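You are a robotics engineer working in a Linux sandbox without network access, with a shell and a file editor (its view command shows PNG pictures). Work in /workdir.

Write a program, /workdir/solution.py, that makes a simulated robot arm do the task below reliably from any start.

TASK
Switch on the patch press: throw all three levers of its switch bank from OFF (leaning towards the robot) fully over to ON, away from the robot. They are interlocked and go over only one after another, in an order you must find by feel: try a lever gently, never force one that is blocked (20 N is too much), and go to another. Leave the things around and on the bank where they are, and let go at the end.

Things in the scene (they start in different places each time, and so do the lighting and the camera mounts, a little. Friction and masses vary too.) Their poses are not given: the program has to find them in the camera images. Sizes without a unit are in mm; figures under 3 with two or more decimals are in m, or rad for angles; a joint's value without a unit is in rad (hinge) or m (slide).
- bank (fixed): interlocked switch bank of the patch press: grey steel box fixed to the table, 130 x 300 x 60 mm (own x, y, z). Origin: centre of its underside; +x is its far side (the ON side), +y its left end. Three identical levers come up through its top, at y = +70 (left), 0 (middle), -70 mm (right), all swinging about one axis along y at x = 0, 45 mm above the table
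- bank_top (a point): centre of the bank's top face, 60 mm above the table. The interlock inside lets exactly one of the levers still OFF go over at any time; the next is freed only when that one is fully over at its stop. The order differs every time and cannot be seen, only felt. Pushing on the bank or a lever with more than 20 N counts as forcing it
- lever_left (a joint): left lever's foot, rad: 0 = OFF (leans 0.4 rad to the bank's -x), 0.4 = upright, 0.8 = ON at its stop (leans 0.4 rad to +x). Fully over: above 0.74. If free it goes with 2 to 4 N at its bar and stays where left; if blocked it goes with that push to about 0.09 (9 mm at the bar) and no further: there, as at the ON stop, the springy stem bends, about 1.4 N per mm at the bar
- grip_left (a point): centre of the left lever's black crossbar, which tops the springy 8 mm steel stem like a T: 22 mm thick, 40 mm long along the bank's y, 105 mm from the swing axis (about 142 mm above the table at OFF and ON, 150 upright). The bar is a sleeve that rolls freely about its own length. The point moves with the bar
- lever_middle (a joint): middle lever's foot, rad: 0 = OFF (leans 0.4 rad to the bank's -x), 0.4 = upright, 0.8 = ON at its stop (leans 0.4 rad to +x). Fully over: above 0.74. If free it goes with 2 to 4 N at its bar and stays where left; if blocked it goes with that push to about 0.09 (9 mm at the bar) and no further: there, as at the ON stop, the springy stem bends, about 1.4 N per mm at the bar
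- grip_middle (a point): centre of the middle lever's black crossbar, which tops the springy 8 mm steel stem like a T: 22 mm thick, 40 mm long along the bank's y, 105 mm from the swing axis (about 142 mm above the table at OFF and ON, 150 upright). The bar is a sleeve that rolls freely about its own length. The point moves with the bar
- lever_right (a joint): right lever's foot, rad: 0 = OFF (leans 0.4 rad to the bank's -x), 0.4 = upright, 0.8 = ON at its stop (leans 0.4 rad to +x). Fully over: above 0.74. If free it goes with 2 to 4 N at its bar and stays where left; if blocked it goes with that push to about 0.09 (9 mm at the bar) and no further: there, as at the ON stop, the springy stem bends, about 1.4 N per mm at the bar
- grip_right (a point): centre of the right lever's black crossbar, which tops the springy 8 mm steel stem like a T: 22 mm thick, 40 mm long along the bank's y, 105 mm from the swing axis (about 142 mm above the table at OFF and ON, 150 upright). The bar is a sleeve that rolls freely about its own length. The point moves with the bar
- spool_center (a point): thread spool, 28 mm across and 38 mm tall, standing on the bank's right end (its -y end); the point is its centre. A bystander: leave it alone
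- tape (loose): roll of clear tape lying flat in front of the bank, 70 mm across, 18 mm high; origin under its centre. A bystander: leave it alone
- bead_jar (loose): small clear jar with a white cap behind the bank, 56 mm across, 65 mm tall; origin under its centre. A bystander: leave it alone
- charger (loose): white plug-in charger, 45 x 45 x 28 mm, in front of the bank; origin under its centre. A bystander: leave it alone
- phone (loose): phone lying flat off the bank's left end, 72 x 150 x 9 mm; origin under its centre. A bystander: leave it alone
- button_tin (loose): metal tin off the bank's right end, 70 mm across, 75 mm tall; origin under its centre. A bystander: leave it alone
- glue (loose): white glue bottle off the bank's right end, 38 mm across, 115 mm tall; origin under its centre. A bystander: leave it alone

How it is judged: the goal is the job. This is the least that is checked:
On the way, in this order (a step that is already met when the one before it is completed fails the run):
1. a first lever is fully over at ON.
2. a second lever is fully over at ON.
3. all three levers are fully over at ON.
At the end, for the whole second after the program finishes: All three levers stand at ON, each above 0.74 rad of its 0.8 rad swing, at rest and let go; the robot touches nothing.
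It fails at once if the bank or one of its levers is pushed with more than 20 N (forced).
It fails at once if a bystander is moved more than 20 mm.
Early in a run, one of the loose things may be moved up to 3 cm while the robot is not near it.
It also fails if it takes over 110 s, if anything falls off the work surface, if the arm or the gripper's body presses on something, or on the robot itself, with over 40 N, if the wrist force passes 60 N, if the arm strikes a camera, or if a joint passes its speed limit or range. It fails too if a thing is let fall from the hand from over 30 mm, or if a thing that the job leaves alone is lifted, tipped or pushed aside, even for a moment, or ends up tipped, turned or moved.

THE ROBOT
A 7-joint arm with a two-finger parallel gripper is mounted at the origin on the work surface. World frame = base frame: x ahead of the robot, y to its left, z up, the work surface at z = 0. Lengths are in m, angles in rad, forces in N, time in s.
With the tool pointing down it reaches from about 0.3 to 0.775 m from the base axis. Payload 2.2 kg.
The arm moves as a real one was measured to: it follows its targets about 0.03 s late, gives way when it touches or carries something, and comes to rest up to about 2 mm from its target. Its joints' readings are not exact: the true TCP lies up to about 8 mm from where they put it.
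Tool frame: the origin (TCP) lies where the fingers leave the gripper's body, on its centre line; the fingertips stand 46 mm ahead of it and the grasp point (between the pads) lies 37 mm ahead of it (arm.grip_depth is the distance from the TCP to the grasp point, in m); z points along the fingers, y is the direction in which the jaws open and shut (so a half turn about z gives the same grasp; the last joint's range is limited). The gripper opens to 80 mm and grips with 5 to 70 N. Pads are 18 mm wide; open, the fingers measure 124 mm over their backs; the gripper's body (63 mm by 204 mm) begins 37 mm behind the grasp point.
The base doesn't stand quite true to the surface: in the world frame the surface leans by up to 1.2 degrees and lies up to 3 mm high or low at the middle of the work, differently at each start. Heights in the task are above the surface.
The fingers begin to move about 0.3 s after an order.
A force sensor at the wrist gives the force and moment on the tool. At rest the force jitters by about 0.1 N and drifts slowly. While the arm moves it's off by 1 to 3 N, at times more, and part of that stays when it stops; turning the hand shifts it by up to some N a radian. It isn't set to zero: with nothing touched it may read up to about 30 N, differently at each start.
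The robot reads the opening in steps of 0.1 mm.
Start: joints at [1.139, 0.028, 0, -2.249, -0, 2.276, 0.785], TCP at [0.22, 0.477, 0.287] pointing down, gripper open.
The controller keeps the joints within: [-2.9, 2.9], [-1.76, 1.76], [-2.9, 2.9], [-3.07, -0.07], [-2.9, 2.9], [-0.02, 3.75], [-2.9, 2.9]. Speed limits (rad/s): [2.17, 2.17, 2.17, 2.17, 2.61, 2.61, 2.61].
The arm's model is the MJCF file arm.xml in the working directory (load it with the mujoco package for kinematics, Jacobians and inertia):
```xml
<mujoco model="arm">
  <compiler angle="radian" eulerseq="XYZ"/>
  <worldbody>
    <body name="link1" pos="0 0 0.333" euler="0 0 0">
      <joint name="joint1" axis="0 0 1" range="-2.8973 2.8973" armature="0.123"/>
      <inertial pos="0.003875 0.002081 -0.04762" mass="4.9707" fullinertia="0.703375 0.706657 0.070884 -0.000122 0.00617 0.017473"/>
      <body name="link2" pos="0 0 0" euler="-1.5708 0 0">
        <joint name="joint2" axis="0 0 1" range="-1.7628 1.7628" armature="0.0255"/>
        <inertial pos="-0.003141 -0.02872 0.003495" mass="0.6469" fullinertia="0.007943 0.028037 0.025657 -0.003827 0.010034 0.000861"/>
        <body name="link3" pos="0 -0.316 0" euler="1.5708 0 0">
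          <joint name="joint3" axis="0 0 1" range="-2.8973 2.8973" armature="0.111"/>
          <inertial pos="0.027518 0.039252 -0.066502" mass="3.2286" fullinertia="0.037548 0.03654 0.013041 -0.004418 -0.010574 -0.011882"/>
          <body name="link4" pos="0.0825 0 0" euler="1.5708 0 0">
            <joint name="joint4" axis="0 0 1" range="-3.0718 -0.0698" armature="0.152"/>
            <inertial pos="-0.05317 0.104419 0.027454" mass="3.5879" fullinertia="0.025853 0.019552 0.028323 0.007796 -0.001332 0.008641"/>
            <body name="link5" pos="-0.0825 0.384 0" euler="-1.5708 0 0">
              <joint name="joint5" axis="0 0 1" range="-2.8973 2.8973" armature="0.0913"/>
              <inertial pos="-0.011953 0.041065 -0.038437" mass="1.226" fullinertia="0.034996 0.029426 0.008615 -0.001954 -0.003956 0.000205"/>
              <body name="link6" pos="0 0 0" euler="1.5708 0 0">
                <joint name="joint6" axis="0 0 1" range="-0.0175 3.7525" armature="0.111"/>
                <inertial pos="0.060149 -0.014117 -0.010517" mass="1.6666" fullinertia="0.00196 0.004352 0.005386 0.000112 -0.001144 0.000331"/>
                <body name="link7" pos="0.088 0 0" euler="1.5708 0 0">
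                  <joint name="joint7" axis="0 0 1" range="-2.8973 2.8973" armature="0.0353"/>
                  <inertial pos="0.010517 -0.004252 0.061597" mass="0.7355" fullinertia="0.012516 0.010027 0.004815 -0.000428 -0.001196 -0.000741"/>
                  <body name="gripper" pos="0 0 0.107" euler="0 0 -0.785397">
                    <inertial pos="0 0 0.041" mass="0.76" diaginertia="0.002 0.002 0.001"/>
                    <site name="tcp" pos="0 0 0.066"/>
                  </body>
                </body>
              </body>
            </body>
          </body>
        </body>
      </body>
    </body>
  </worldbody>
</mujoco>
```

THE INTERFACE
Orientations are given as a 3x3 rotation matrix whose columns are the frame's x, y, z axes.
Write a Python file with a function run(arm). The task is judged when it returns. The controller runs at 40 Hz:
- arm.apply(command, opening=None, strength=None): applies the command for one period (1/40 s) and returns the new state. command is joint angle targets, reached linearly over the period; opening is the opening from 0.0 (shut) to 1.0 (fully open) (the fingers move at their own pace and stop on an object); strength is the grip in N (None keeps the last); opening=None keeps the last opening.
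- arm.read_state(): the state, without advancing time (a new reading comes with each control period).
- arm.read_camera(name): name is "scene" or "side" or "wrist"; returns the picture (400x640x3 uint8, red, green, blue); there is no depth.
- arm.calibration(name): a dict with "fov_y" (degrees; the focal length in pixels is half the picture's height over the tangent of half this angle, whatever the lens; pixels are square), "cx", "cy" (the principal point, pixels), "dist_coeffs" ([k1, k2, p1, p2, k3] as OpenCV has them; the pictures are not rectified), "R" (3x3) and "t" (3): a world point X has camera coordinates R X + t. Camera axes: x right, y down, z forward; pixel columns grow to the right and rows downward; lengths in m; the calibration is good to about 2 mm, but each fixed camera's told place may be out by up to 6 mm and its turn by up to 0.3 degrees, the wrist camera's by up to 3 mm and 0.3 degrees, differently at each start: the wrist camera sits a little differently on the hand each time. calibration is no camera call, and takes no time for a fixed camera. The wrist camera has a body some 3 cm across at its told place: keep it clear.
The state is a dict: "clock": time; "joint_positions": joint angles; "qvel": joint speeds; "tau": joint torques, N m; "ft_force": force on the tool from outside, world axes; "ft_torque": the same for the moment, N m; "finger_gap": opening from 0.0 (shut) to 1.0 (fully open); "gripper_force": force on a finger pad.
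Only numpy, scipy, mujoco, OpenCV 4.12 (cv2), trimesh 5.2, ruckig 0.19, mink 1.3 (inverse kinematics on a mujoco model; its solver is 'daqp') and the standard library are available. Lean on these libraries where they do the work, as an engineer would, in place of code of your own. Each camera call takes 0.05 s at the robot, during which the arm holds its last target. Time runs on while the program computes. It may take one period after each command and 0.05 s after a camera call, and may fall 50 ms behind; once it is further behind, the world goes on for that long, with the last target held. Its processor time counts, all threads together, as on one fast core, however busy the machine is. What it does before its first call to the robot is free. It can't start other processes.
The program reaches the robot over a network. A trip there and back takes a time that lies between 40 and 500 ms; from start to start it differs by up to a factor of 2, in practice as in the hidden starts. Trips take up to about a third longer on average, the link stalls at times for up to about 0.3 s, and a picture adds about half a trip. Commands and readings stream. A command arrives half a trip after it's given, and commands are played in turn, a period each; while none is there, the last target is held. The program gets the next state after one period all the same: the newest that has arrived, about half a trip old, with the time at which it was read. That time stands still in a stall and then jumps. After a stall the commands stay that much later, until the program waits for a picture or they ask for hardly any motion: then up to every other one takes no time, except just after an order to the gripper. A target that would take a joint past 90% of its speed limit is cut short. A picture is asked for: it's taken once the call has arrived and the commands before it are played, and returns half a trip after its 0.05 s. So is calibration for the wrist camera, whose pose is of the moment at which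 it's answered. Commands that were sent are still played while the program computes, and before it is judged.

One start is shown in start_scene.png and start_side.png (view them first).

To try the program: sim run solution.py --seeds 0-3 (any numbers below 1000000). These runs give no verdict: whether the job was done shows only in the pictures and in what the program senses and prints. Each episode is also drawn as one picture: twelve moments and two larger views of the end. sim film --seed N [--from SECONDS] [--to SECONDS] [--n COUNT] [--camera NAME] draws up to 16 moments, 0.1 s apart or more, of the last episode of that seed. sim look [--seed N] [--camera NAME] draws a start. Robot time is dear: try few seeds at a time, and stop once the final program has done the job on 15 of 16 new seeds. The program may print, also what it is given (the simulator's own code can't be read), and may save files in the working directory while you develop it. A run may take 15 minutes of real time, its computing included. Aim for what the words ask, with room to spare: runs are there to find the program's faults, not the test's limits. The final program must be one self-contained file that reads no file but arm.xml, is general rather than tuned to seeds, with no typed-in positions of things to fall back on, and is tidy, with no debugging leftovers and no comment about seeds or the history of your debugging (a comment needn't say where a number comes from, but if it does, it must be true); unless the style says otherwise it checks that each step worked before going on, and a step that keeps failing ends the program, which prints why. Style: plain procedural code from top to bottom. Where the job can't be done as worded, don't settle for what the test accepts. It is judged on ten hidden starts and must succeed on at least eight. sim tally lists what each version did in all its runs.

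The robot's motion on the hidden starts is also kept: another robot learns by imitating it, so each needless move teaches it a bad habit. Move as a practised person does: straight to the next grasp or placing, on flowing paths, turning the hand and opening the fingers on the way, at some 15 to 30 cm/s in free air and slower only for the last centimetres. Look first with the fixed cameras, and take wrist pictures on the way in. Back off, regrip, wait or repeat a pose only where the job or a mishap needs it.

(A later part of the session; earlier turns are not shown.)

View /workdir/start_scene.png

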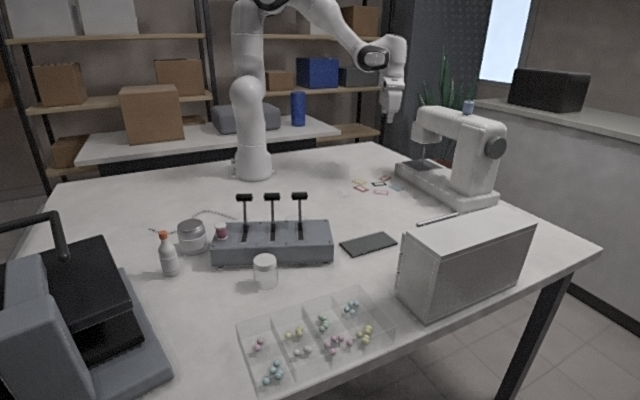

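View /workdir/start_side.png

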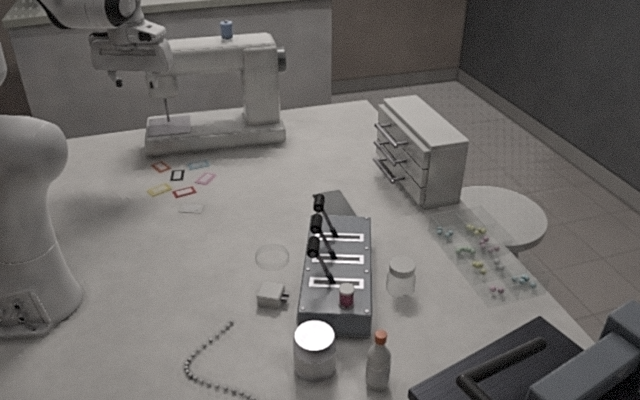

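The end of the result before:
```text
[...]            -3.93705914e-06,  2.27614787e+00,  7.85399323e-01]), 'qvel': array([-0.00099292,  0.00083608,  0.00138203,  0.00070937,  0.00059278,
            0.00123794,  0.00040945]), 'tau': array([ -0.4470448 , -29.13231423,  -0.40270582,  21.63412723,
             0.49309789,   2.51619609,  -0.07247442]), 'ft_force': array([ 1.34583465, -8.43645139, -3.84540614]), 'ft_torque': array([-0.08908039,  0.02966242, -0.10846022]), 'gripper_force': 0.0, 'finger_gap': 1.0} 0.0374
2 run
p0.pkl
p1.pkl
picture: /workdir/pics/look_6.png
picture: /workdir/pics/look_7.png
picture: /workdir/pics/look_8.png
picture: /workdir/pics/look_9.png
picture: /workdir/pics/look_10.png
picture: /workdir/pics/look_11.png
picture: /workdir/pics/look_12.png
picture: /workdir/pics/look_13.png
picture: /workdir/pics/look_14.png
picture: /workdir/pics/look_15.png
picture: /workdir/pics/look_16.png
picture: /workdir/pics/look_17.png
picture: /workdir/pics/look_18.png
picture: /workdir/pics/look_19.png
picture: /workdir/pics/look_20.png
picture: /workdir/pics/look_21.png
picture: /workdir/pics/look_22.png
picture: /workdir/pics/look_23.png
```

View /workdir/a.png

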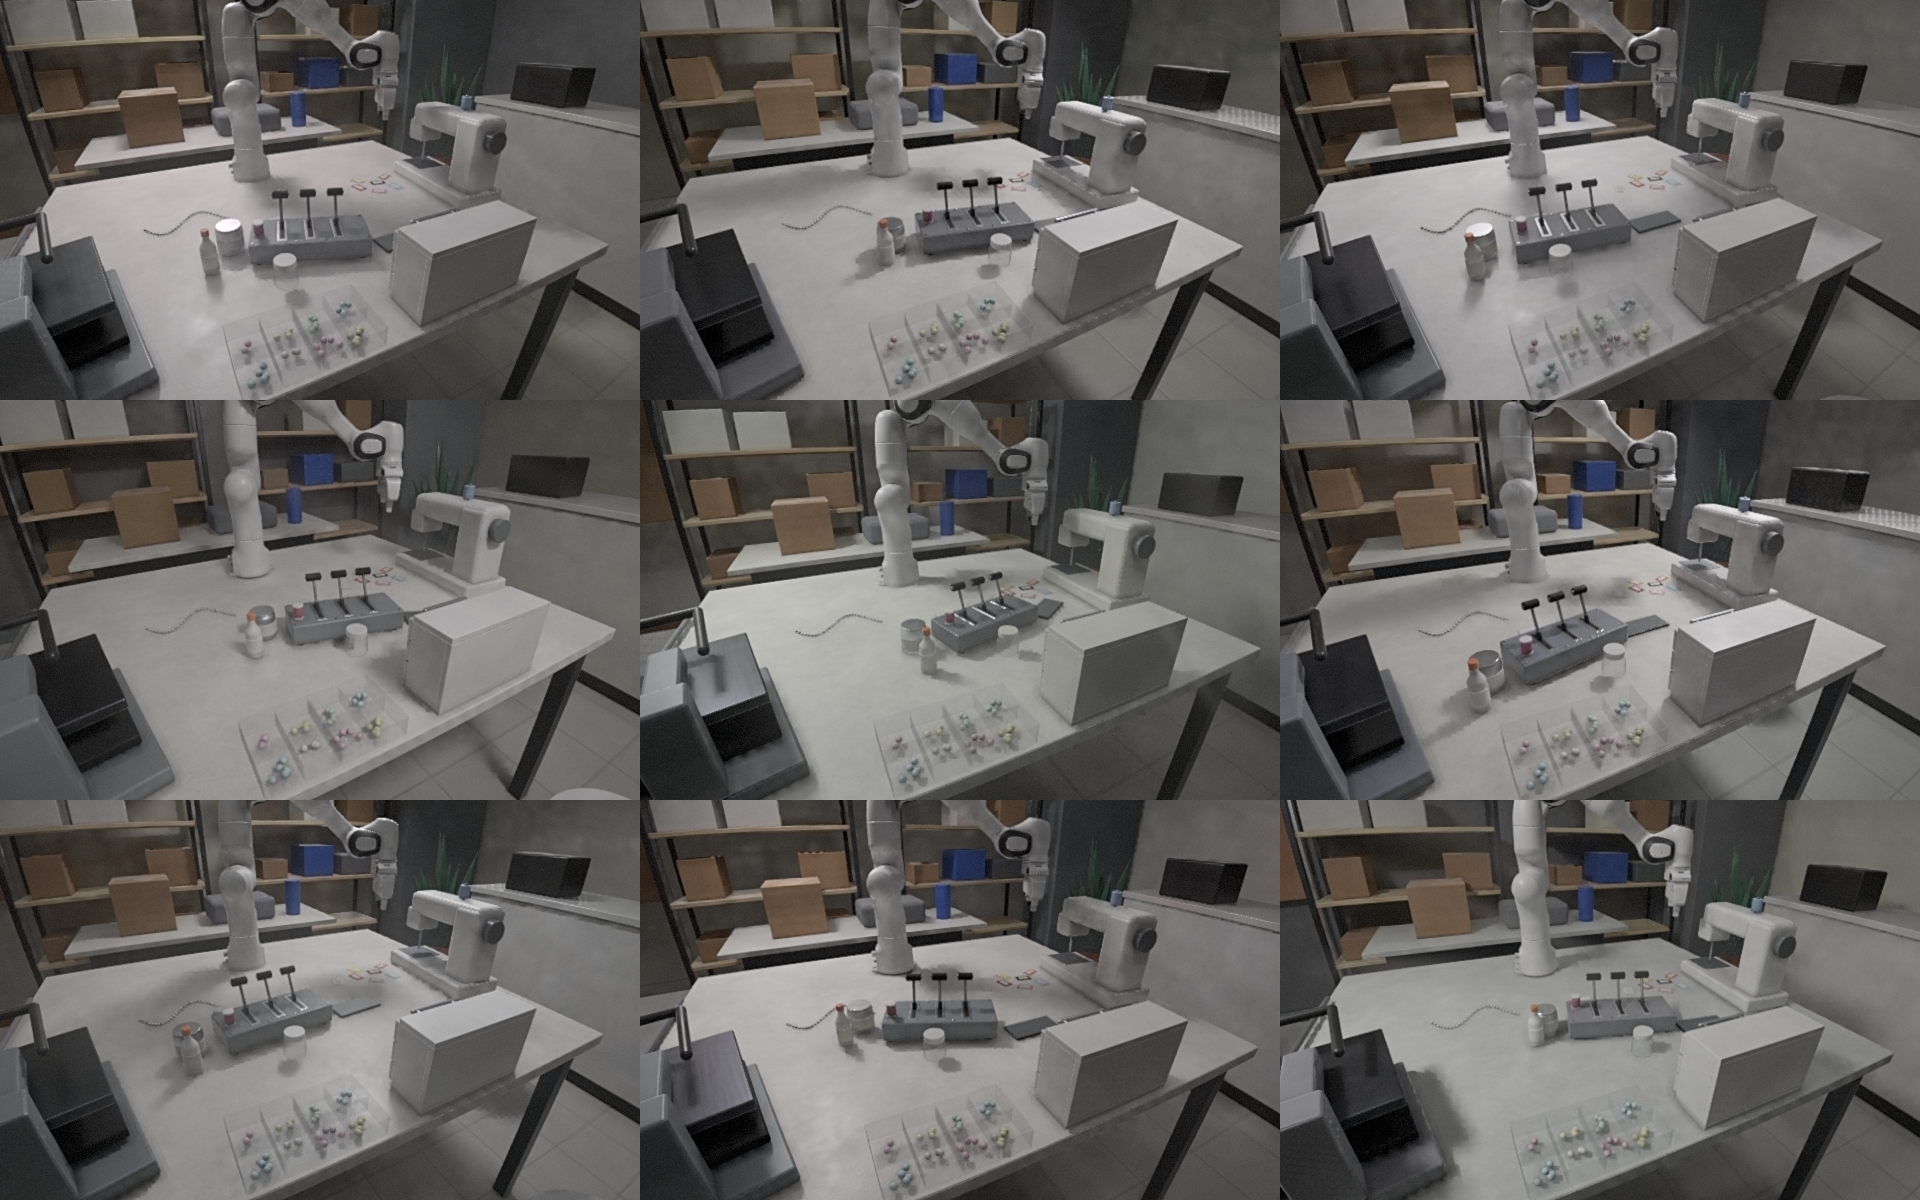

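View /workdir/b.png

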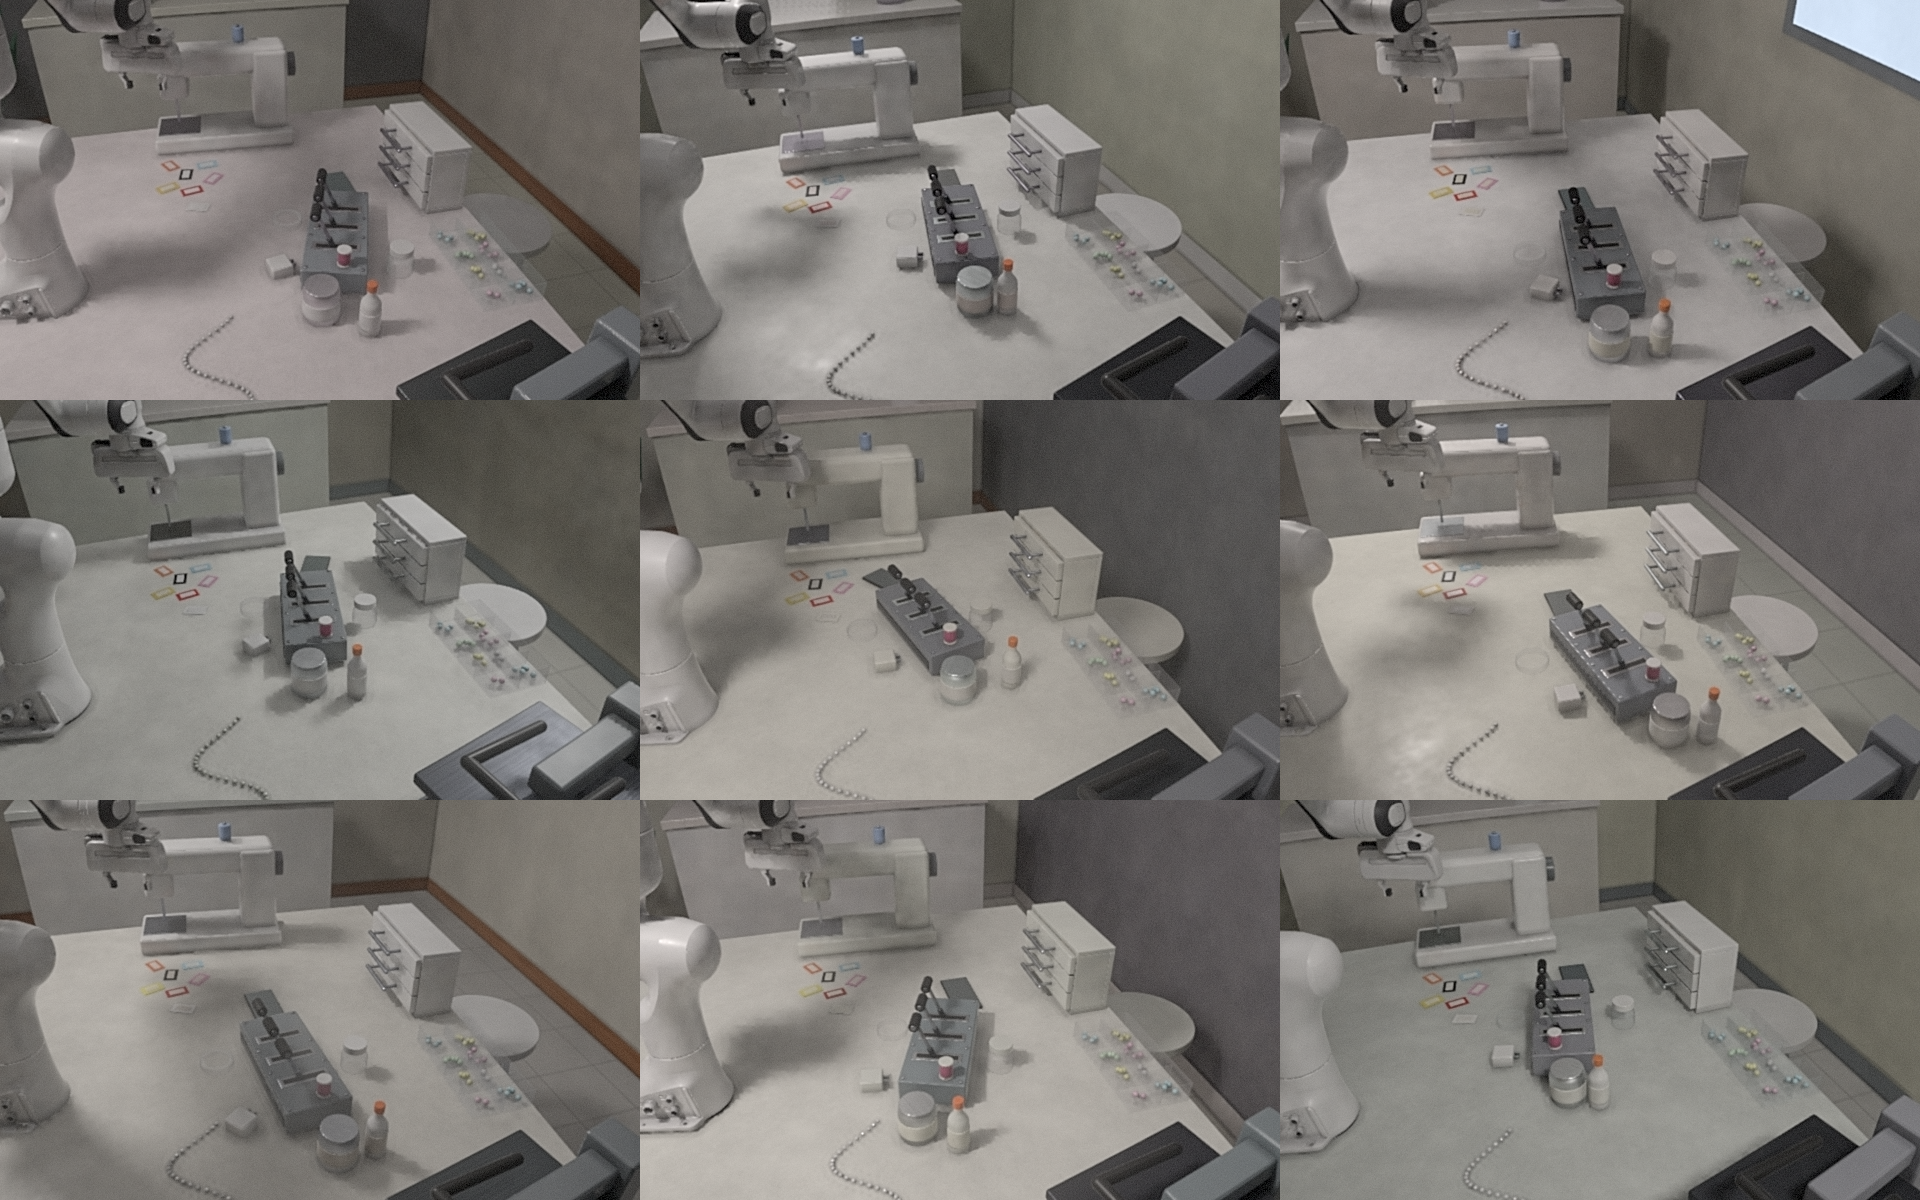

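```bash
cd /workdir; cat > solution.py <<'E'
"""Throw the three interlocked levers of the switch bank to ON, finding their order by feel."""
import cv2
import mink
import mujoco
import numpy as np
from scipy.spatial.transform import Rotation

cv2.setNumThreads(1)
DT = 1 / 40
LEVER_Y = {"left": 0.070, "middle": 0.0, "right": -0.070}
AXIS_Z, LEVER_LENGTH, LEAN = 0.045, 0.105, 0.4
BAR_RADIUS, BAR_HALF = 0.011, 0.020
BAR_Z = AXIS_Z + LEVER_LENGTH * np.cos(LEAN)
ON_X = LEVER_LENGTH * np.sin(LEAN)
OFF_X = -ON_X
TIP_DEPTH = 0.046
MODEL = mujoco.MjModel.from_xml_path("arm.xml")
DATA = mujoco.MjData(MODEL)

def turn(yaw):
    return Rotation.from_euler("z", yaw).as_matrix()

def to_world(bank, points):
    return np.asarray(points) @ turn(bank[3]).T + bank[:3]

def project(cam, points):
    local = np.asarray(points) @ cam["R"].T + cam["t"]
    flat = local[..., :2] / np.maximum(local[..., 2:], 1e-3)
    r2 = np.minimum((flat ** 2).sum(-1, keepdims=True), 3.0)
    k1, k2, _, _, k3 = cam["dist_coeffs"]
    focal = 200 / np.tan(np.radians(cam["fov_y"]) / 2)
    return focal * flat * (1 + r2 * (k1 + r2 * (k2 + r2 * k3))) + [cam["cx"], cam["cy"]]

def bar_rims(x, y):
    a = np.linspace(0, 2 * np.pi, 24, endpoint=False)
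    rim = np.c_[x + BAR_RADIUS * np.cos(a), np.full(24, y), BAR_Z + BAR_RADIUS * np.sin(a)]
    return np.vstack([rim - [0, BAR_HALF, 0], rim + [0, BAR_HALF, 0]])

def log_grey(picture):
    return np.log(cv2.cvtColor(picture, cv2.COLOR_RGB2GRAY).astype(np.float32) + 10)

def search_bars(grey, cam, centre, reach, yaws, cell):
    half = int(0.13 / cell)
    n = int(reach / cell) + half
    steps = cell * np.arange(-n, n + 1)
    plane = np.stack(np.broadcast_arrays(centre[0] + steps, centre[1] + steps[:, None], centre[2]), -1)
    flat = cv2.remap(grey, project(cam, plane).astype(np.float32), None, cv2.INTER_LINEAR, borderMode=cv2.BORDER_REPLICATE)
    eye = -cam["R"].T @ cam["t"]
    best = (-np.inf, None)
    for yaw in yaws:
        shift = turn(yaw) @ [OFF_X, 0, BAR_Z]
        bank = np.r_[centre - shift, yaw]
        scores = []
        masks=[]
        for y in LEVER_Y.values():
            rays = to_world(bank, bar_rims(OFF_X, y)) - eye
            shadow = eye + rays * (centre[2] - eye[2]) / rays[:, 2:]
            hull = cv2.convexHull(np.int32(16 * ((shadow - centre)[:, :2] / cell + half)))
            masks.append(cv2.fillConvexPoly(np.zeros((2 * half + 1,) * 2, np.uint8), hull, 1, shift=4))
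        inside = np.max(masks, 0)
        k = 2 * int(0.012 / cell) + 1
        around = cv2.dilate(inside, np.ones((k, k), np.uint8)) - inside
        score = cv2.matchTemplate(flat, np.float32(around / around.sum() - inside / inside.sum()), cv2.TM_CCORR)
        _, top, _, (col, row) = cv2.minMaxLoc(score)
        if top > best[0]:
            best = (top, bank + [steps[col + half], steps[row + half], 0, 0])
    return best
E
cat > t1.py <<'E'
from solution import *
import pickle,time
out=[]
for k in (0,1):
    d=pickle.load(open(f'data/p{k}.pkl','rb'))
    row=[]
    t=time.time()
    s,b=search_bars(log_grey(d['scene'][0]),d['scene'][1],np.array([.53,0,BAR_Z]),.22,np.arange(-.7,.71,.07),.004)
    print(s,b,time.time()-t)
    for n in('scene','side'):
        im,cam=d[n]; c=project(cam,to_world(b,[0,0,.1])).astype(int)
        big=cv2.resize(im[:,:,::-1],None,fx=4,fy=4,interpolation=cv2.INTER_CUBIC)
        for y in LEVER_Y.values():
            cv2.polylines(big,[cv2.convexHull(np.int32((project(cam,to_world(b,bar_rims(OFF_X,y)))+.5)*4))],True,(0,255,0))
        row.append(big[c[1]*4-240:c[1]*4+240,c[0]*4-320:c[0]*4+320])
    out.append(np.hstack(row))
cv2.imwrite('a.png',np.vstack(out))
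E
python t1.py
```

View /workdir/a.png

```text
0.6365169286727905 [ 0.54040994 -0.05002072  0.         -0.35      ] 0.01825737953186035
1.1375130414962769 [0.55533523 0.10467289 0.         0.42      ] 0.01361227035522461
```

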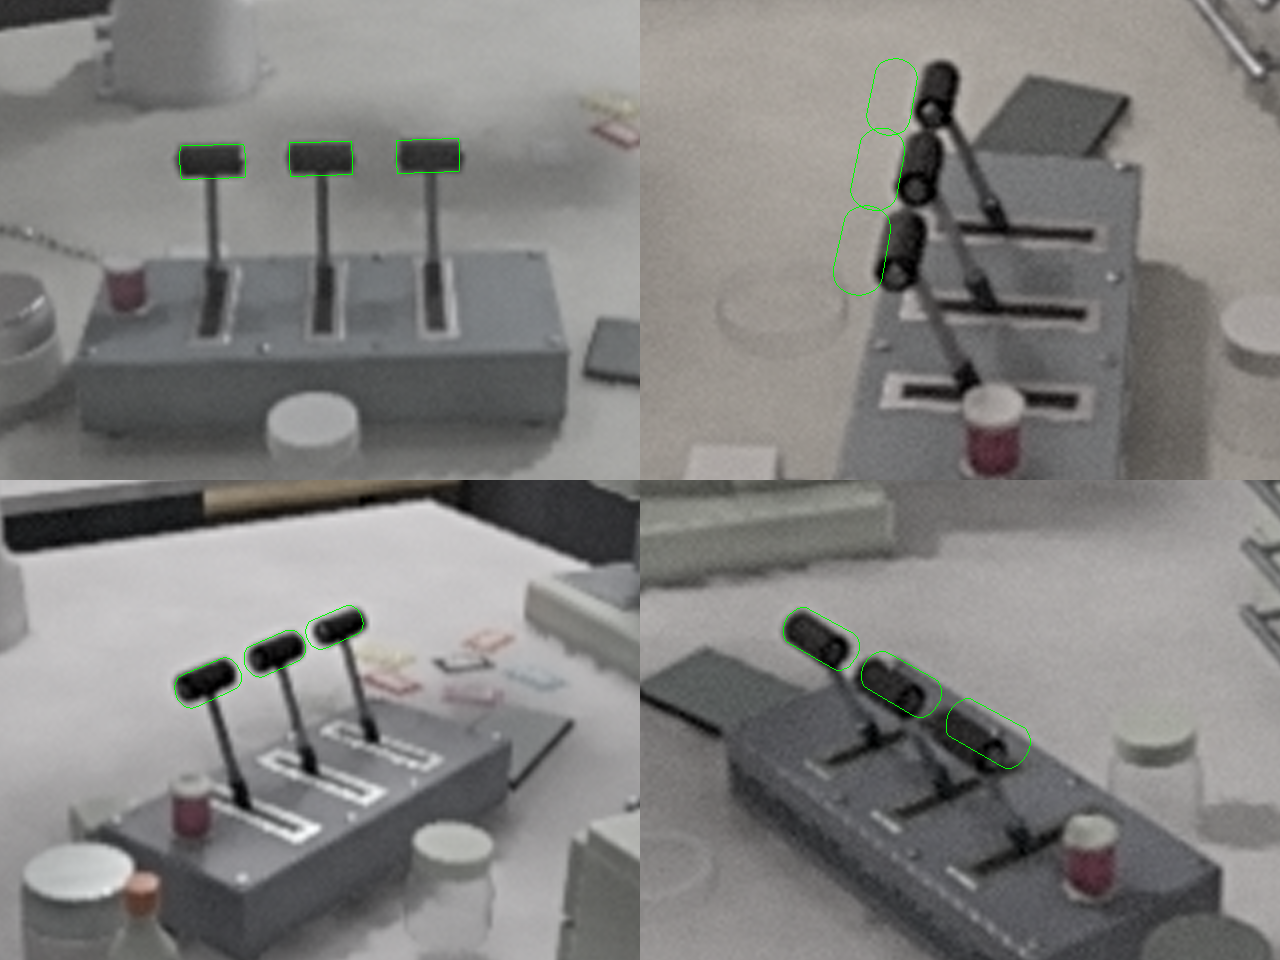

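```bash
cd /workdir; cat > solution.py <<'E'
"""Throw the three interlocked levers of the switch bank to ON, finding their order by feel.

The fixed cameras locate the bank roughly and one wrist picture on the way in locates it
closely. The shut fingertips then push each crossbar along a level, straight line.
A bank pose is [x, y, z, yaw]; a hand pose is [x, y, z, yaw] of the fingertips, pointing down.
"""
import cv2
import mink
import mujoco
import numpy as np
import ruckig
from scipy.interpolate import BSpline

cv2.setNumThreads(1)
DT = 1 / 40

# The bank, in its own frame.
LEVER_Y = {"left": 0.070, "middle": 0.0, "right": -0.070}
AXIS_Z, LEVER_LENGTH, LEAN = 0.045, 0.105, 0.4
BAR_RADIUS, BAR_HALF = 0.011, 0.020
BAR_Z = AXIS_Z + LEVER_LENGTH * np.cos(LEAN)
OFF_X, BLOCK_X, ON_X = LEVER_LENGTH * np.sin(np.array([0.0, 0.09, 0.8]) - LEAN)
STIFFNESS = 1550.0  # N/m of a bending stem, for a level push

# The fingertips, in the bank's frame.
TIP_DEPTH = 0.046
BEHIND_BAR = BAR_RADIUS + 0.009  # from the bar's centre to the fingers' centre line, touching
PUSH_Z = BAR_Z - 0.011
READY_X = OFF_X - BEHIND_BAR - 0.008
CLEAR_X = READY_X - 0.022
VIEW_Z = BAR_Z + 0.075
DOUBT = 0.006  # how far a lever may be from where the wrist picture puts it

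# Speeds and forces.
TRAVEL_SPEED, HOP_SPEED, THROW_SPEED, TOUCH_SPEED, FEEL_SPEED = 0.30, 0.20, 0.14, 0.05, 0.02
PUSH_ACCEL = 0.5
FIRM_FORCE = 7.5
FORCE_CAP = 14.0

MODEL = mujoco.MjModel.from_xml_path("arm.xml")
DATA = mujoco.MjData(MODEL)
COMMAND = mink.Configuration(MODEL)
HAND_TASK = mink.FrameTask("tcp", "site", position_cost=1.0, orientation_cost=1.0)
POSTURE_TASK = mink.PostureTask(MODEL, cost=[0, 0, 0.01, 0, 0, 0, 0], gain=0.05)
LIMITS = [mink.ConfigurationLimit(MODEL)]


class Failure(Exception):
    """A step that cannot be completed."""


# ---------------------------------------------------------------- geometry

def turn(yaw):
    c, s = np.cos(yaw), np.sin(yaw)
    return np.array([[c, -s, 0], [s, c, 0], [0, 0, 1]])


def to_world(bank, points):
    return np.asarray(points) @ turn(bank[3]).T + bank[:3]


def to_bank(bank, points):
    return (np.asarray(points) - bank[:3]) @ turn(bank[3])


def hand_at(bank, x, y, z):
    return np.r_[to_world(bank, [x, y, z]), bank[3]]


def tool_frame(joints):
    DATA.qpos[:] = joints
    mujoco.mj_kinematics(MODEL, DATA)
    return DATA.site("tcp").xpos.copy(), DATA.site("tcp").xmat.reshape(3, 3).copy()


def hand_pose(joints):
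    tcp, axes = tool_frame(joints)
    return np.r_[tcp + TIP_DEPTH * axes[:, 2], np.arctan2(axes[1, 0], axes[0, 0])]


# ---------------------------------------------------------------- vision

def project(camera, points):
    points = np.asarray(points, float)
    local = points @ camera["R"].T + camera["t"]
    flat = local[..., :2] / np.maximum(local[..., 2:], 1e-3)
    r2 = np.minimum((flat ** 2).sum(-1, keepdims=True), 3.0)
    k1, k2, _, _, k3 = camera["dist_coeffs"]
    focal = 200 / np.tan(np.radians(camera["fov_y"]) / 2)
    return focal * flat * (1 + r2 * (k1 + r2 * (k2 + r2 * k3))) + [camera["cx"], camera["cy"]]


def log_grey(picture):
    return np.log(cv2.cvtColor(picture, cv2.COLOR_RGB2GRAY).astype(np.float32) + 10)


def sample(view, pixels):
    return cv2.remap(view["grey"], np.float32(pixels), None, cv2.INTER_LINEAR, borderMode=cv2.BORDER_REPLICATE)


def fixed_view(arm, name):
    return dict(arm.calibration(name), grey=log_grey(arm.read_camera(name)))


def wrist_mount(arm):
    """The wrist camera's calibration relative to the tool frame. The arm must be at rest."""
    camera = arm.calibration("wrist")
    tcp, axes = tool_frame(arm.read_state()["joint_positions"])
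    return dict(camera, R=camera["R"] @ axes, t=camera["R"] @ tcp + camera["t"])


def wrist_view(arm, mount):
    grey = log_grey(arm.read_camera("wrist"))
    tcp, axes = tool_frame(arm.read_state()["joint_positions"])
    rotation = mount["R"] @ axes.T
    return dict(mount, R=rotation, t=mount["t"] - rotation @ tcp, grey=grey)


def bar_rims(x, y):
    """Points round both ends of a crossbar, in the bank's frame."""
    a = np.linspace(0, 2 * np.pi, 24, endpoint=False)
    z = AXIS_Z + np.sqrt(LEVER_LENGTH ** 2 - x ** 2)
    rim = np.c_[x + BAR_RADIUS * np.cos(a), np.full(24, y), z + BAR_RADIUS * np.sin(a)]
    return np.vstack([rim - [0, BAR_HALF, 0], rim + [0, BAR_HALF, 0]])


def bars_template(view, bank, centre, cell, half):
    """Dark-inside, bright-around filter for the three bars, as cast on the level plane through centre."""
    eye = -view["R"].T @ view["t"]
    inside = np.zeros((2 * half + 1, 2 * half + 1), np.uint8)
    for y in LEVER_Y.values():
        rays = to_world(bank, bar_rims(OFF_X, y)) - eye
        cast = eye + rays * (centre[2] - eye[2]) / rays[:, 2:]
        cv2.fillConvexPoly(inside, cv2.convexHull(np.int32(16 * ((cast - centre)[:, :2] / cell + half))), 1, shift=4)
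    around = cv2.dilate(inside, np.ones((7, 7), np.uint8)) - inside
    return np.float32(around / around.sum() - inside / inside.sum())


def search_bank(views, centre, reach, heights, yaws, cell):
    """The bank pose, with the middle bar within reach of centre, whose bars stand out darkest."""
    half = int(0.13 / cell)
    count = int(reach / cell) + half
    steps = cell * np.arange(-count, count + 1)
    grid = np.stack(np.broadcast_arrays(steps, steps[:, None], 0.0), -1) + centre
    planes = [[sample(view, project(view, grid + [0, 0, dz])) for view in views] for dz in heights]
    best_contrast, best = -np.inf, None
    for yaw in yaws:
        bank = np.r_[centre - turn(yaw) @ [OFF_X, 0, BAR_Z], yaw]
        templates = [bars_template(view, bank, centre, cell, half) for view in views]
        for dz, images in zip(heights, planes):
            scores = np.mean([cv2.matchTemplate(i, t, cv2.TM_CCORR) for i, t in zip(images, templates)], 0)
            _, contrast, _, (col, row) = cv2.minMaxLoc(scores)
            if contrast > best_contrast:
                best_contrast, best = contrast, bank + [steps[col + half], steps[row + half], dz, 0]
    return best, best_contrast


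def middle_bar(bank):
    return to_world(bank, [OFF_X, 0, BAR_Z])


def locate_roughly(scene, side):
    in_reach = np.array([0.53, 0, BAR_Z])
    bank, _ = search_bank([scene], in_reach, 0.24, [0.0], np.arange(-0.77, 0.78, 0.07), 0.004)
    return search_bank([scene, side], middle_bar(bank), 0.04, np.arange(-0.015, 0.016, 0.005),
                       bank[3] + np.arange(-0.12, 0.13, 0.04), 0.004)


def locate_closely(view, bank):
    return search_bank([view], middle_bar(bank), 0.025, np.arange(-0.016, 0.017, 0.004),
                       bank[3] + np.arange(-0.1, 0.11, 0.025), 0.002)


# ---------------------------------------------------------------- motion

def command_hand(arm, pose):
    """Send one period's target, with the fingers shut, and return the newest state."""
    axes = turn(pose[3]) @ np.diag([1.0, -1.0, -1.0])
    HAND_TASK.set_target(mink.SE3.from_rotation_and_translation(mink.SO3.from_matrix(axes), pose[:3] - TIP_DEPTH * axes[:, 2]))
    for _ in range(2):
        COMMAND.integrate_inplace(mink.solve_ik(COMMAND, [HAND_TASK, POSTURE_TASK], DT, "daqp", damping=1e-8, limits=LIMITS), DT)
    return arm.apply(COMMAND.q.copy())


def glide(arm, poses, speed, end_speed=0.0):
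    """Move along the smooth curve that starts at the hand, is drawn towards poses and ends at the last."""
    control = np.vstack([hand_pose(COMMAND.q), poses])
    degree = min(len(control) - 1, 3)
    knots = np.r_[np.zeros(degree), np.linspace(0, 1, len(control) - degree + 1), np.ones(degree)]
    curve = BSpline(knots, control, degree)(np.linspace(0, 1, 200))
    length = np.r_[0, np.cumsum(np.linalg.norm(np.diff(curve[:, :3], axis=0), axis=1))]
    request, profile = ruckig.InputParameter(1), ruckig.Trajectory(1)
    request.target_position, request.target_velocity = [length[-1]], [end_speed]
    request.max_velocity, request.max_acceleration, request.max_jerk = [speed], [0.8], [5.0]
    ruckig.Ruckig(1).calculate(request, profile)
    for time in np.linspace(0, profile.duration, int(np.ceil(profile.duration / DT)) + 1)[1:]:
        along = profile.at_time(time)[0][0]
        command_hand(arm, np.array([np.interp(along, length, column) for column in curve.T]))


def push(arm, bank, y):
    """Push the lever in lane y until it holds firm."""
    forward = turn(bank[3])[:, 0]
    x, speed = READY_X, TOUCH_SPEED
    wall = BLOCK_X - BEHIND_BAR
    state = arm.read_state()
    idle = [state["ft_force"] @ forward]
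    for _ in range(int(12 / DT)):
        felt_x = to_bank(bank, hand_pose(state["joint_positions"])[:3])[0]
        reading = state["ft_force"] @ forward
        if felt_x < OFF_X - BEHIND_BAR - DOUBT:
            idle.append(reading)
        force = np.median(idle[-5:]) - reading
        if force > FIRM_FORCE and felt_x > wall - DOUBT:
            return felt_x + BEHIND_BAR, force
        if felt_x > wall + DOUBT + 0.004:
            if wall > 0:
                return felt_x + BEHIND_BAR, force
            wall = ON_X - BEHIND_BAR
        limit = max(felt_x, wall - DOUBT) + (FORCE_CAP - max(force, 3.0)) / STIFFNESS
        wanted = min(THROW_SPEED, np.sqrt(FEEL_SPEED ** 2 + PUSH_ACCEL * max(wall - 0.003 - x, 0)), np.sqrt(PUSH_ACCEL * max(limit - x, 0)))
        speed = min(wanted, speed + PUSH_ACCEL * DT * (wall > 0 or speed < TOUCH_SPEED))
        x += speed * DT
        state = command_hand(arm, hand_at(bank, x, y, PUSH_Z))
    raise Failure("stuck")


def run(arm):
    COMMAND.update(arm.read_state()["joint_positions"])
    POSTURE_TASK.set_target_from_configuration(COMMAND)
    mount = wrist_mount(arm)
    bank, contrast = locate_roughly(fixed_view(arm, "scene"), fixed_view(arm, "side"))
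    print("rough", bank, contrast)
    arm.apply(COMMAND.q.copy(), opening=0.0, strength=20)
    glide(arm, [hand_at(bank, CLEAR_X, LEVER_Y["left"], VIEW_Z)], TRAVEL_SPEED)
    bank, contrast = locate_closely(wrist_view(arm, mount), bank)
    print("close", bank, contrast)
    off, lane = list(LEVER_Y), LEVER_Y["left"]
    via = []
    while off:
        for name in sorted(off, key=lambda n: abs(LEVER_Y[n] - lane)):
            lane = LEVER_Y[name]
            glide(arm, via + [hand_at(bank, CLEAR_X, lane, PUSH_Z), hand_at(bank, READY_X, lane, PUSH_Z)], HOP_SPEED, TOUCH_SPEED)
            x, force = push(arm, bank, lane)
            print(name, x, force, arm.read_state()["clock"])
            via = [hand_at(bank, CLEAR_X, lane, PUSH_Z)]
            if x > 0:
                via = [hand_at(bank, READY_X + 0.02, lane, PUSH_Z)] + via
                off.remove(name)
                break
        else:
            return
    glide(arm, [hand_at(bank, -0.01, lane, PUSH_Z), hand_at(bank, -0.02, lane / 2, VIEW_Z)], HOP_SPEED)
    wrist_view(arm, mount)
E
cat > tail.py <<'E'

_run = run
def run(arm):
    import pickle, os
    log={'steps':[], 'pics':[], 'cal':[], 'banks':[]}
    class A:
        grip_depth=arm.grip_depth
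        def apply(s,q,**k):
            st=arm.apply(q,**k); log['steps'].append((np.array(q),st)); return st
        def read_state(s): return arm.read_state()
        def read_camera(s,n):
            p=arm.read_camera(n); log['pics'].append((n,p,arm.read_state(),len(log['steps']))); return p
        def calibration(s,n):
            c=arm.calibration(n); log['cal'].append((n,c,arm.read_state())); return c
    g=globals(); lc=g['locate_closely']
    def lc2(v,b):
        r=lc(v,b); log['banks'].append((b,r)); return r
    g['locate_closely']=lc2
    try: _run(A())
    finally:
        k=len([f for f in os.listdir('data') if f.startswith('r')])
        pickle.dump(log,open(f'data/r{k}.pkl','wb')); print('log',k)
E
cat solution.py tail.py > dev.py; sim run dev.py --seeds 0-1; python -c "import matplotlib"
```

```text
seed 0: stopped at 19.20 s: the program stopped with an error, or used up its computing time (19.2 s, 0.15 s of it while the program computed)
  peaks (forces smoothed over 0.04 s; joint_speed as a share of its limit): {'wrist_N': 6.8, 'joint_speed': 0.34}
  printed:
    Traceback (most recent call last):
      File "/workdir/dev.py", line 274, in run
        try: _run(A())
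             ~~~~^^^^^
      File "/workdir/dev.py", line 245, in run
        x, force = push(arm, bank, lane)
                   ~~~~^^^^^^^^^^^^^^^^^
      File "/workdir/dev.py", line 226, in push
        raise Failure("stuck")
    program.Failure: stuck
    rough [ 0.55981854 -0.0595455   0.01       -0.39      ] 0.6646977663040161
    close [ 0.55781854 -0.0515455  -0.002      -0.39      ] 1.007840871810913
    left -0.025020032668812052 7.545456505456834 6.2833
    log 0
seed 1: stopped at 28.98 s: the program stopped with an error, or used up its computing time (28.98 s, 0.15 s of it while the program computed)
  peaks (forces smoothed over 0.04 s; joint_speed as a share of its limit): {'wrist_N': 7.06, 'joint_speed': 0.31}
  printed:
    Traceback (most recent call last):
      File "/workdir/dev.py", line 274, in run
        try: _run(A())
             ~~~~^^^^^
      File "/workdir/dev.py", line 245, in run
        x, force = push(arm, bank, lane)
                   ~~~~^^^^^^^^^^^^^^^^^
      File "/workdir/dev.py", line 226, in push
        raise Failure("stuck")
    program.Failure: stuck
    rough [ 0.5519721   0.10716654 -0.005       0.38      ] 0.9158087968826294
    close [ 0.54633936  0.1162126  -0.001       0.355     ] 0.7164970636367798
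    left -0.026774231695478545 7.568325478253485 5.9917
    middle -0.025539498770923742 7.5049897662440355 16.0333
    log 1
seed 0 drawn, picture: /workdir/pics/film_4_0.png
seed 1 drawn, picture: /workdir/pics/film_4_1.png
2 run
Traceback (most recent call last):
  File "<string>", line 1, in <module>
    import matplotlib
ModuleNotFoundError: No module named 'matplotlib'
```

```bash
cd /workdir; cat > tr.py <<'E'
from solution import *
import pickle,sys
L=pickle.load(open(f'data/r{sys.argv[1]}.pkl','rb'))
b=L['banks'][0][1]; b=b[0] if isinstance(b,tuple) else b
f0=L['steps'][0][1]['ft_force']
np.set_printoptions(precision=1,suppress=True,floatmode='fixed')
for i,(q,s) in list(enumerate(L['steps']))[int(sys.argv[2]):int(sys.argv[3]):int(sys.argv[4])]:
    c=to_bank(b,hand_pose(q)[:3])*1e3; m=to_bank(b,hand_pose(s['joint_positions'])[:3])*1e3
    print(i,'%.2f'%s['clock'],c,m,(s['ft_force']-f0)@turn(b[3]))
E
python tr.py 0 0 420 4
```

View /workdir/pics/film_4_0.png

```text
0 0.75 [-513.6  359.4  243.0] [-513.6  359.4  243.0] [0.0 0.0 0.0]
4 0.88 [-512.9  358.9  243.0] [-513.6  359.4  243.0] [-0.1  0.1 -0.2]
8 0.97 [-508.2  355.7  242.9] [-513.6  359.3  243.0] [-0.1 -0.3 -0.2]
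12 1.06 [-497.1  348.0  242.5] [-513.5  359.0  242.7] [-0.7  0.2 -0.2]
16 1.15 [-479.5  335.7  241.9] [-510.8  357.3  242.1] [-1.2  0.9 -0.4]
20 1.25 [-456.6  319.9  241.1] [-500.2  350.9  241.7] [-1.8  0.9 -0.3]
24 1.37 [-432.0  302.9  240.3] [-478.2  336.5  241.5] [-1.9  2.4 -0.9]
28 1.48 [-407.4  285.9  239.5] [-456.3  321.3  241.5] [-0.6  1.1  0.7]
32 1.55 [-382.8  268.8  238.7] [-444.1  312.1  240.7] [-2.3  1.7  0.2]
36 1.68 [-358.2  251.8  237.8] [-410.4  289.4  239.2] [ 0.6 -0.7 -0.5]
40 1.77 [-333.6  234.8  237.0] [-384.3  271.2  238.9] [ 0.0  0.7 -0.7]
44 1.85 [-309.0  217.8  236.2] [-367.2  258.7  238.4] [ 1.0  0.1 -0.7]
48 1.96 [-284.4  200.7  235.4] [-341.5  240.6  237.2] [ 1.6 -0.5 -0.5]
52 2.07 [-259.8  183.7  234.5] [-314.1  221.6  236.2] [ 1.4 -0.6 -0.7]
56 2.17 [-235.2  166.7  233.7] [-289.6  204.4  235.5] [ 0.2 -0.4 -0.8]
60 2.27 [-210.7  149.7  232.9] [-263.6  185.6  235.0] [1.8 1.2 0.4]
64 2.35 [-186.1  132.6  232.1] [-245.9  171.9  234.7] [ 1.0 -0.2 -0.6]
68 2.44 [-161.5  115.6  231.2] [-223.9  155.8  233.7] [ 0.6  0.5 -1.4]
72 2.58 [-137.0   98.7  230.4] [-189.0  132.1  232.2] [ 0.9 -0.6 -0.0]
76 2.68 [-115.1   83.5  229.7] [-164.5  115.0  231.3] [ 1.1 -0.5 -1.1]
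80 2.77 [-99.1  72.4 229.2] [-144.1  100.8  230.7] [ 1.9  1.2 -1.5]
84 2.87 [-89.6  65.9 228.8] [-120.4   84.6  229.7] [ 2.5 -2.0  0.2]
88 2.98 [-86.3  63.6 228.7] [-98.9  70.1 228.2] [ 3.1 -2.7 -0.0]
92 3.51 [-86.0  63.4 228.7] [-86.1  63.4 228.2] [ 1.6 -1.2 -0.4]
96 3.60 [-86.1  63.5 227.2] [-86.1  63.4 228.2] [ 1.4 -1.3 -0.3]
100 3.70 [-86.4  64.0 219.9] [-86.1  63.4 228.2] [ 1.5 -1.2 -0.3]
104 3.78 [-86.8  64.9 205.3] [-86.2  63.4 228.2] [ 1.6 -1.5 -0.0]
108 3.91 [-86.8  66.2 186.3] [-87.0  63.0 224.0] [ 2.0 -1.0  0.9]
112 4.00 [-85.7  67.6 166.7] [-87.5  63.4 212.2] [ 0.7 -1.2  1.1]
116 4.11 [-82.7  68.8 148.2] [-87.9  64.7 189.3] [ 2.0 -1.3  0.2]
120 4.17 [-77.3  69.7 135.5] [-87.4  65.8 174.6] [ 1.7 -2.1 -0.4]
124 4.31 [-71.4  70.0 131.1] [-84.8  67.6 149.2] [ 1.4 -1.3 -1.0]
128 4.41 [-66.4  70.0 130.7] [-80.7  69.3 134.4] [ 0.2 -0.6 -1.3]
132 4.49 [-61.4  70.0 130.7] [-74.9  70.3 128.3] [ 1.5 -0.5 -2.0]
136 4.59 [-56.6  70.0 130.7] [-67.8  70.4 129.1] [ 2.4 -1.0 -0.9]
140 4.69 [-54.1  70.0 130.7] [-63.7  69.8 131.6] [ 1.4 -1.9  0.3]
144 4.80 [-52.1  70.0 130.7] [-58.9  70.1 131.6] [ 1.6 -1.3 -0.4]
148 4.90 [-50.1  70.0 130.7] [-56.0  70.1 130.0] [-1.2 -1.0  0.3]
152 5.00 [-49.3  70.0 130.7] [-55.4  70.3 129.8] [-2.0 -1.6 -0.1]
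156 5.11 [-48.1  70.0 130.7] [-53.6  70.2 130.6] [-2.5 -1.6  0.4]
160 5.19 [-46.3  70.0 130.7] [-52.0  70.2 130.7] [-1.7 -1.8  0.6]
164 5.29 [-44.6  70.0 130.7] [-51.0  70.3 130.4] [-1.9 -1.5  0.4]
168 5.41 [-43.8  70.0 130.7] [-49.5  70.3 130.4] [-2.3 -1.1  0.1]
172 5.47 [-42.4  70.0 130.7] [-48.3  70.3 130.5] [-1.9 -1.3  0.5]
176 5.59 [-40.8  70.0 130.7] [-46.7  70.3 130.4] [-3.1 -1.2  0.5]
180 5.69 [-40.8  70.0 130.7] [-46.2  70.4 130.3] [-3.6 -1.5  0.7]
184 5.80 [-40.6  70.0 130.7] [-45.1  70.3 130.3] [-4.7 -1.2  1.0]
188 5.91 [-40.5  70.0 130.7] [-45.0  70.3 130.2] [-5.0 -1.1  0.8]
192 5.99 [-40.5  70.0 130.7] [-45.0  70.3 130.2] [-5.1 -0.9  0.6]
196 6.10 [-40.5  70.0 130.7] [-45.0  70.3 130.2] [-5.1 -1.0  0.8]
200 6.20 [-40.5  70.0 130.7] [-45.0  70.3 130.2] [-5.0 -1.1  0.8]
204 6.30 [-40.5  70.0 130.7] [-45.0  70.3 130.2] [-5.1 -1.2  0.8]
208 6.39 [-42.0  70.0 130.7] [-45.0  70.3 130.2] [-5.0 -1.3  0.8]
212 6.50 [-49.4  69.2 130.7] [-45.0  70.3 130.2] [-5.0 -1.0  0.8]
216 6.59 [-63.1  63.9 130.7] [-45.1  70.3 130.1] [-4.8 -1.2  0.9]
220 6.67 [-76.2  50.1 130.7] [-46.6  70.2 129.5] [-1.3 -0.4  0.4]
224 6.79 [-82.4  31.5 130.7] [-56.5  67.1 129.2] [ 3.4 -0.3 -0.5]
228 6.89 [-81.6  13.5 130.7] [-73.0  56.7 129.6] [ 1.1 -0.1  0.7]
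232 6.99 [-75.9   2.9 130.7] [-83.9  38.2 130.9] [ 0.2 -0.3  0.4]
236 7.11 [-70.1   0.1 130.7] [-82.8  12.4 131.3] [ 0.4 -2.0  0.4]
240 7.19 [-65.1   0.0 130.7] [-77.7   0.1 131.0] [ 1.5 -3.0  0.3]
244 7.31 [-60.1   0.0 130.7] [-70.7  -2.5 131.3] [ 2.0 -1.6  0.0]
248 7.40 [-55.8   0.0 130.7] [-66.6   0.1 130.7] [ 1.4 -0.6  0.2]
252 7.50 [-53.6  -0.0 130.7] [-61.9   0.8 130.5] [ 1.5 -0.9 -0.1]
256 7.59 [-51.6  -0.0 130.7] [-57.3   0.2 130.8] [ 1.6 -1.1 -0.1]
260 7.70 [-49.6  -0.0 130.7] [-55.3   0.1 130.3] [-1.1 -0.7 -0.1]
264 7.78 [-48.3  -0.0 130.7] [-54.9   0.2 130.2] [-1.9 -1.2  0.1]
268 7.89 [-47.5  -0.0 130.7] [-53.3   0.2 130.4] [-2.1 -1.0  0.6]
272 8.00 [-45.8   0.0 130.7] [-51.1   0.3 130.5] [-1.9 -1.3  0.6]
276 8.08 [-44.0  -0.0 130.7] [-50.4   0.3 130.4] [-1.8 -1.1  0.4]
280 8.20 [-43.4  -0.0 130.7] [-49.3   0.3 130.4] [-2.6 -1.3  0.6]
284 8.30 [-41.8  -0.0 130.7] [-47.2   0.3 130.6] [-1.7 -1.2  0.6]
288 8.40 [-39.8  -0.0 130.7] [-45.7   0.3 130.4] [-1.7 -1.4  0.5]
292 8.50 [-38.8  -0.0 130.7] [-44.9   0.3 130.3] [-2.2 -1.2  0.4]
296 8.59 [-37.6  -0.0 130.7] [-43.3   0.3 130.5] [-2.1 -1.2  0.2]
300 8.70 [-34.7   0.0 130.7] [-41.1   0.4 130.5] [-1.4 -1.2  0.5]
304 8.80 [-27.1   0.0 130.7] [-40.1   0.4 130.3] [-1.8 -1.1  0.3]
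308 8.89 [-14.7   0.0 130.7] [-38.1   0.4 130.5] [-3.0 -1.5  0.4]
312 9.00 [ -2.7   0.0 130.7] [-31.4   0.4 130.9] [-3.1 -1.4  1.1]
316 9.09 [  6.7   0.0 130.7] [-21.3   0.5 131.0] [-3.9 -1.6  1.2]
320 9.21 [ 13.4   0.0 130.7] [ -5.1   0.6 130.4] [-1.7 -1.0 -0.7]
324 9.27 [ 17.5   0.0 130.7] [  1.4   0.7 129.9] [-0.4  0.2 -0.1]
328 9.39 [ 19.6  -0.0 130.7] [ 10.6   0.8 129.7] [-1.7 -0.4 -0.1]
332 9.45 [ 21.6  -0.0 130.7] [ 13.4   0.8 130.0] [-1.2 -0.1  0.1]
336 9.60 [ 23.4   0.0 130.7] [ 17.2   0.9 130.3] [-0.7 -0.3  0.3]
340 9.68 [ 24.8  -0.0 130.7] [ 18.1   0.9 130.1] [-1.4 -0.5 -0.2]
344 9.77 [ 25.3  -0.0 130.7] [ 19.1   0.9 130.0] [-2.1 -0.3 -0.6]
348 9.89 [ 26.8  -0.0 130.7] [ 21.1   0.9 129.5] [-2.5 -0.5 -1.2]
352 10.00 [ 28.2  -0.0 130.7] [ 22.1   0.8 129.2] [-2.2 -0.2 -1.4]
356 10.11 [ 28.5  -0.0 130.7] [ 22.8   0.8 129.1] [-3.0 -0.3 -2.0]
360 10.18 [ 29.6  -0.0 130.7] [ 23.8   0.8 128.9] [-3.0 -0.0 -2.3]
364 10.30 [ 30.8  -0.0 130.7] [ 25.3   0.6 128.9] [-2.1 -0.7 -1.5]
368 10.38 [ 31.9  -0.0 130.7] [ 25.8   0.5 129.2] [-2.7 -0.9 -1.6]
372 10.50 [ 32.3  -0.0 130.7] [ 26.6   0.4 129.1] [-3.4 -0.6 -1.3]
376 10.59 [ 32.3  -0.0 130.7] [ 27.2   0.5 128.9] [-4.6 -0.7 -0.9]
380 10.71 [ 32.3  -0.0 130.7] [ 27.4   0.5 128.9] [-5.1 -0.9 -1.3]
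384 10.80 [ 32.3  -0.0 130.7] [ 27.4   0.5 128.9] [-5.1 -0.8 -1.2]
388 10.90 [ 32.3  -0.0 130.7] [ 27.3   0.5 128.9] [-5.0 -0.7 -1.0]
392 10.98 [ 32.3  -0.0 130.7] [ 27.3   0.5 128.9] [-4.9 -0.8 -1.1]
396 11.10 [ 32.3  -0.0 130.7] [ 27.4   0.5 128.9] [-5.0 -1.0 -1.1]
400 11.21 [ 32.3  -0.0 130.7] [ 27.4   0.5 128.9] [-5.1 -0.8 -1.2]
404 11.30 [ 32.3  -0.0 130.7] [ 27.3   0.5 128.9] [-5.0 -0.8 -1.1]
408 11.40 [ 32.3  -0.0 130.7] [ 27.4   0.5 128.9] [-5.1 -0.9 -0.9]
412 11.50 [ 32.3  -0.0 130.7] [ 27.4   0.5 128.9] [-5.2 -0.8 -1.2]
416 11.60 [ 32.3  -0.0 130.7] [ 27.3   0.5 128.9] [-5.1 -0.9 -1.2]
```

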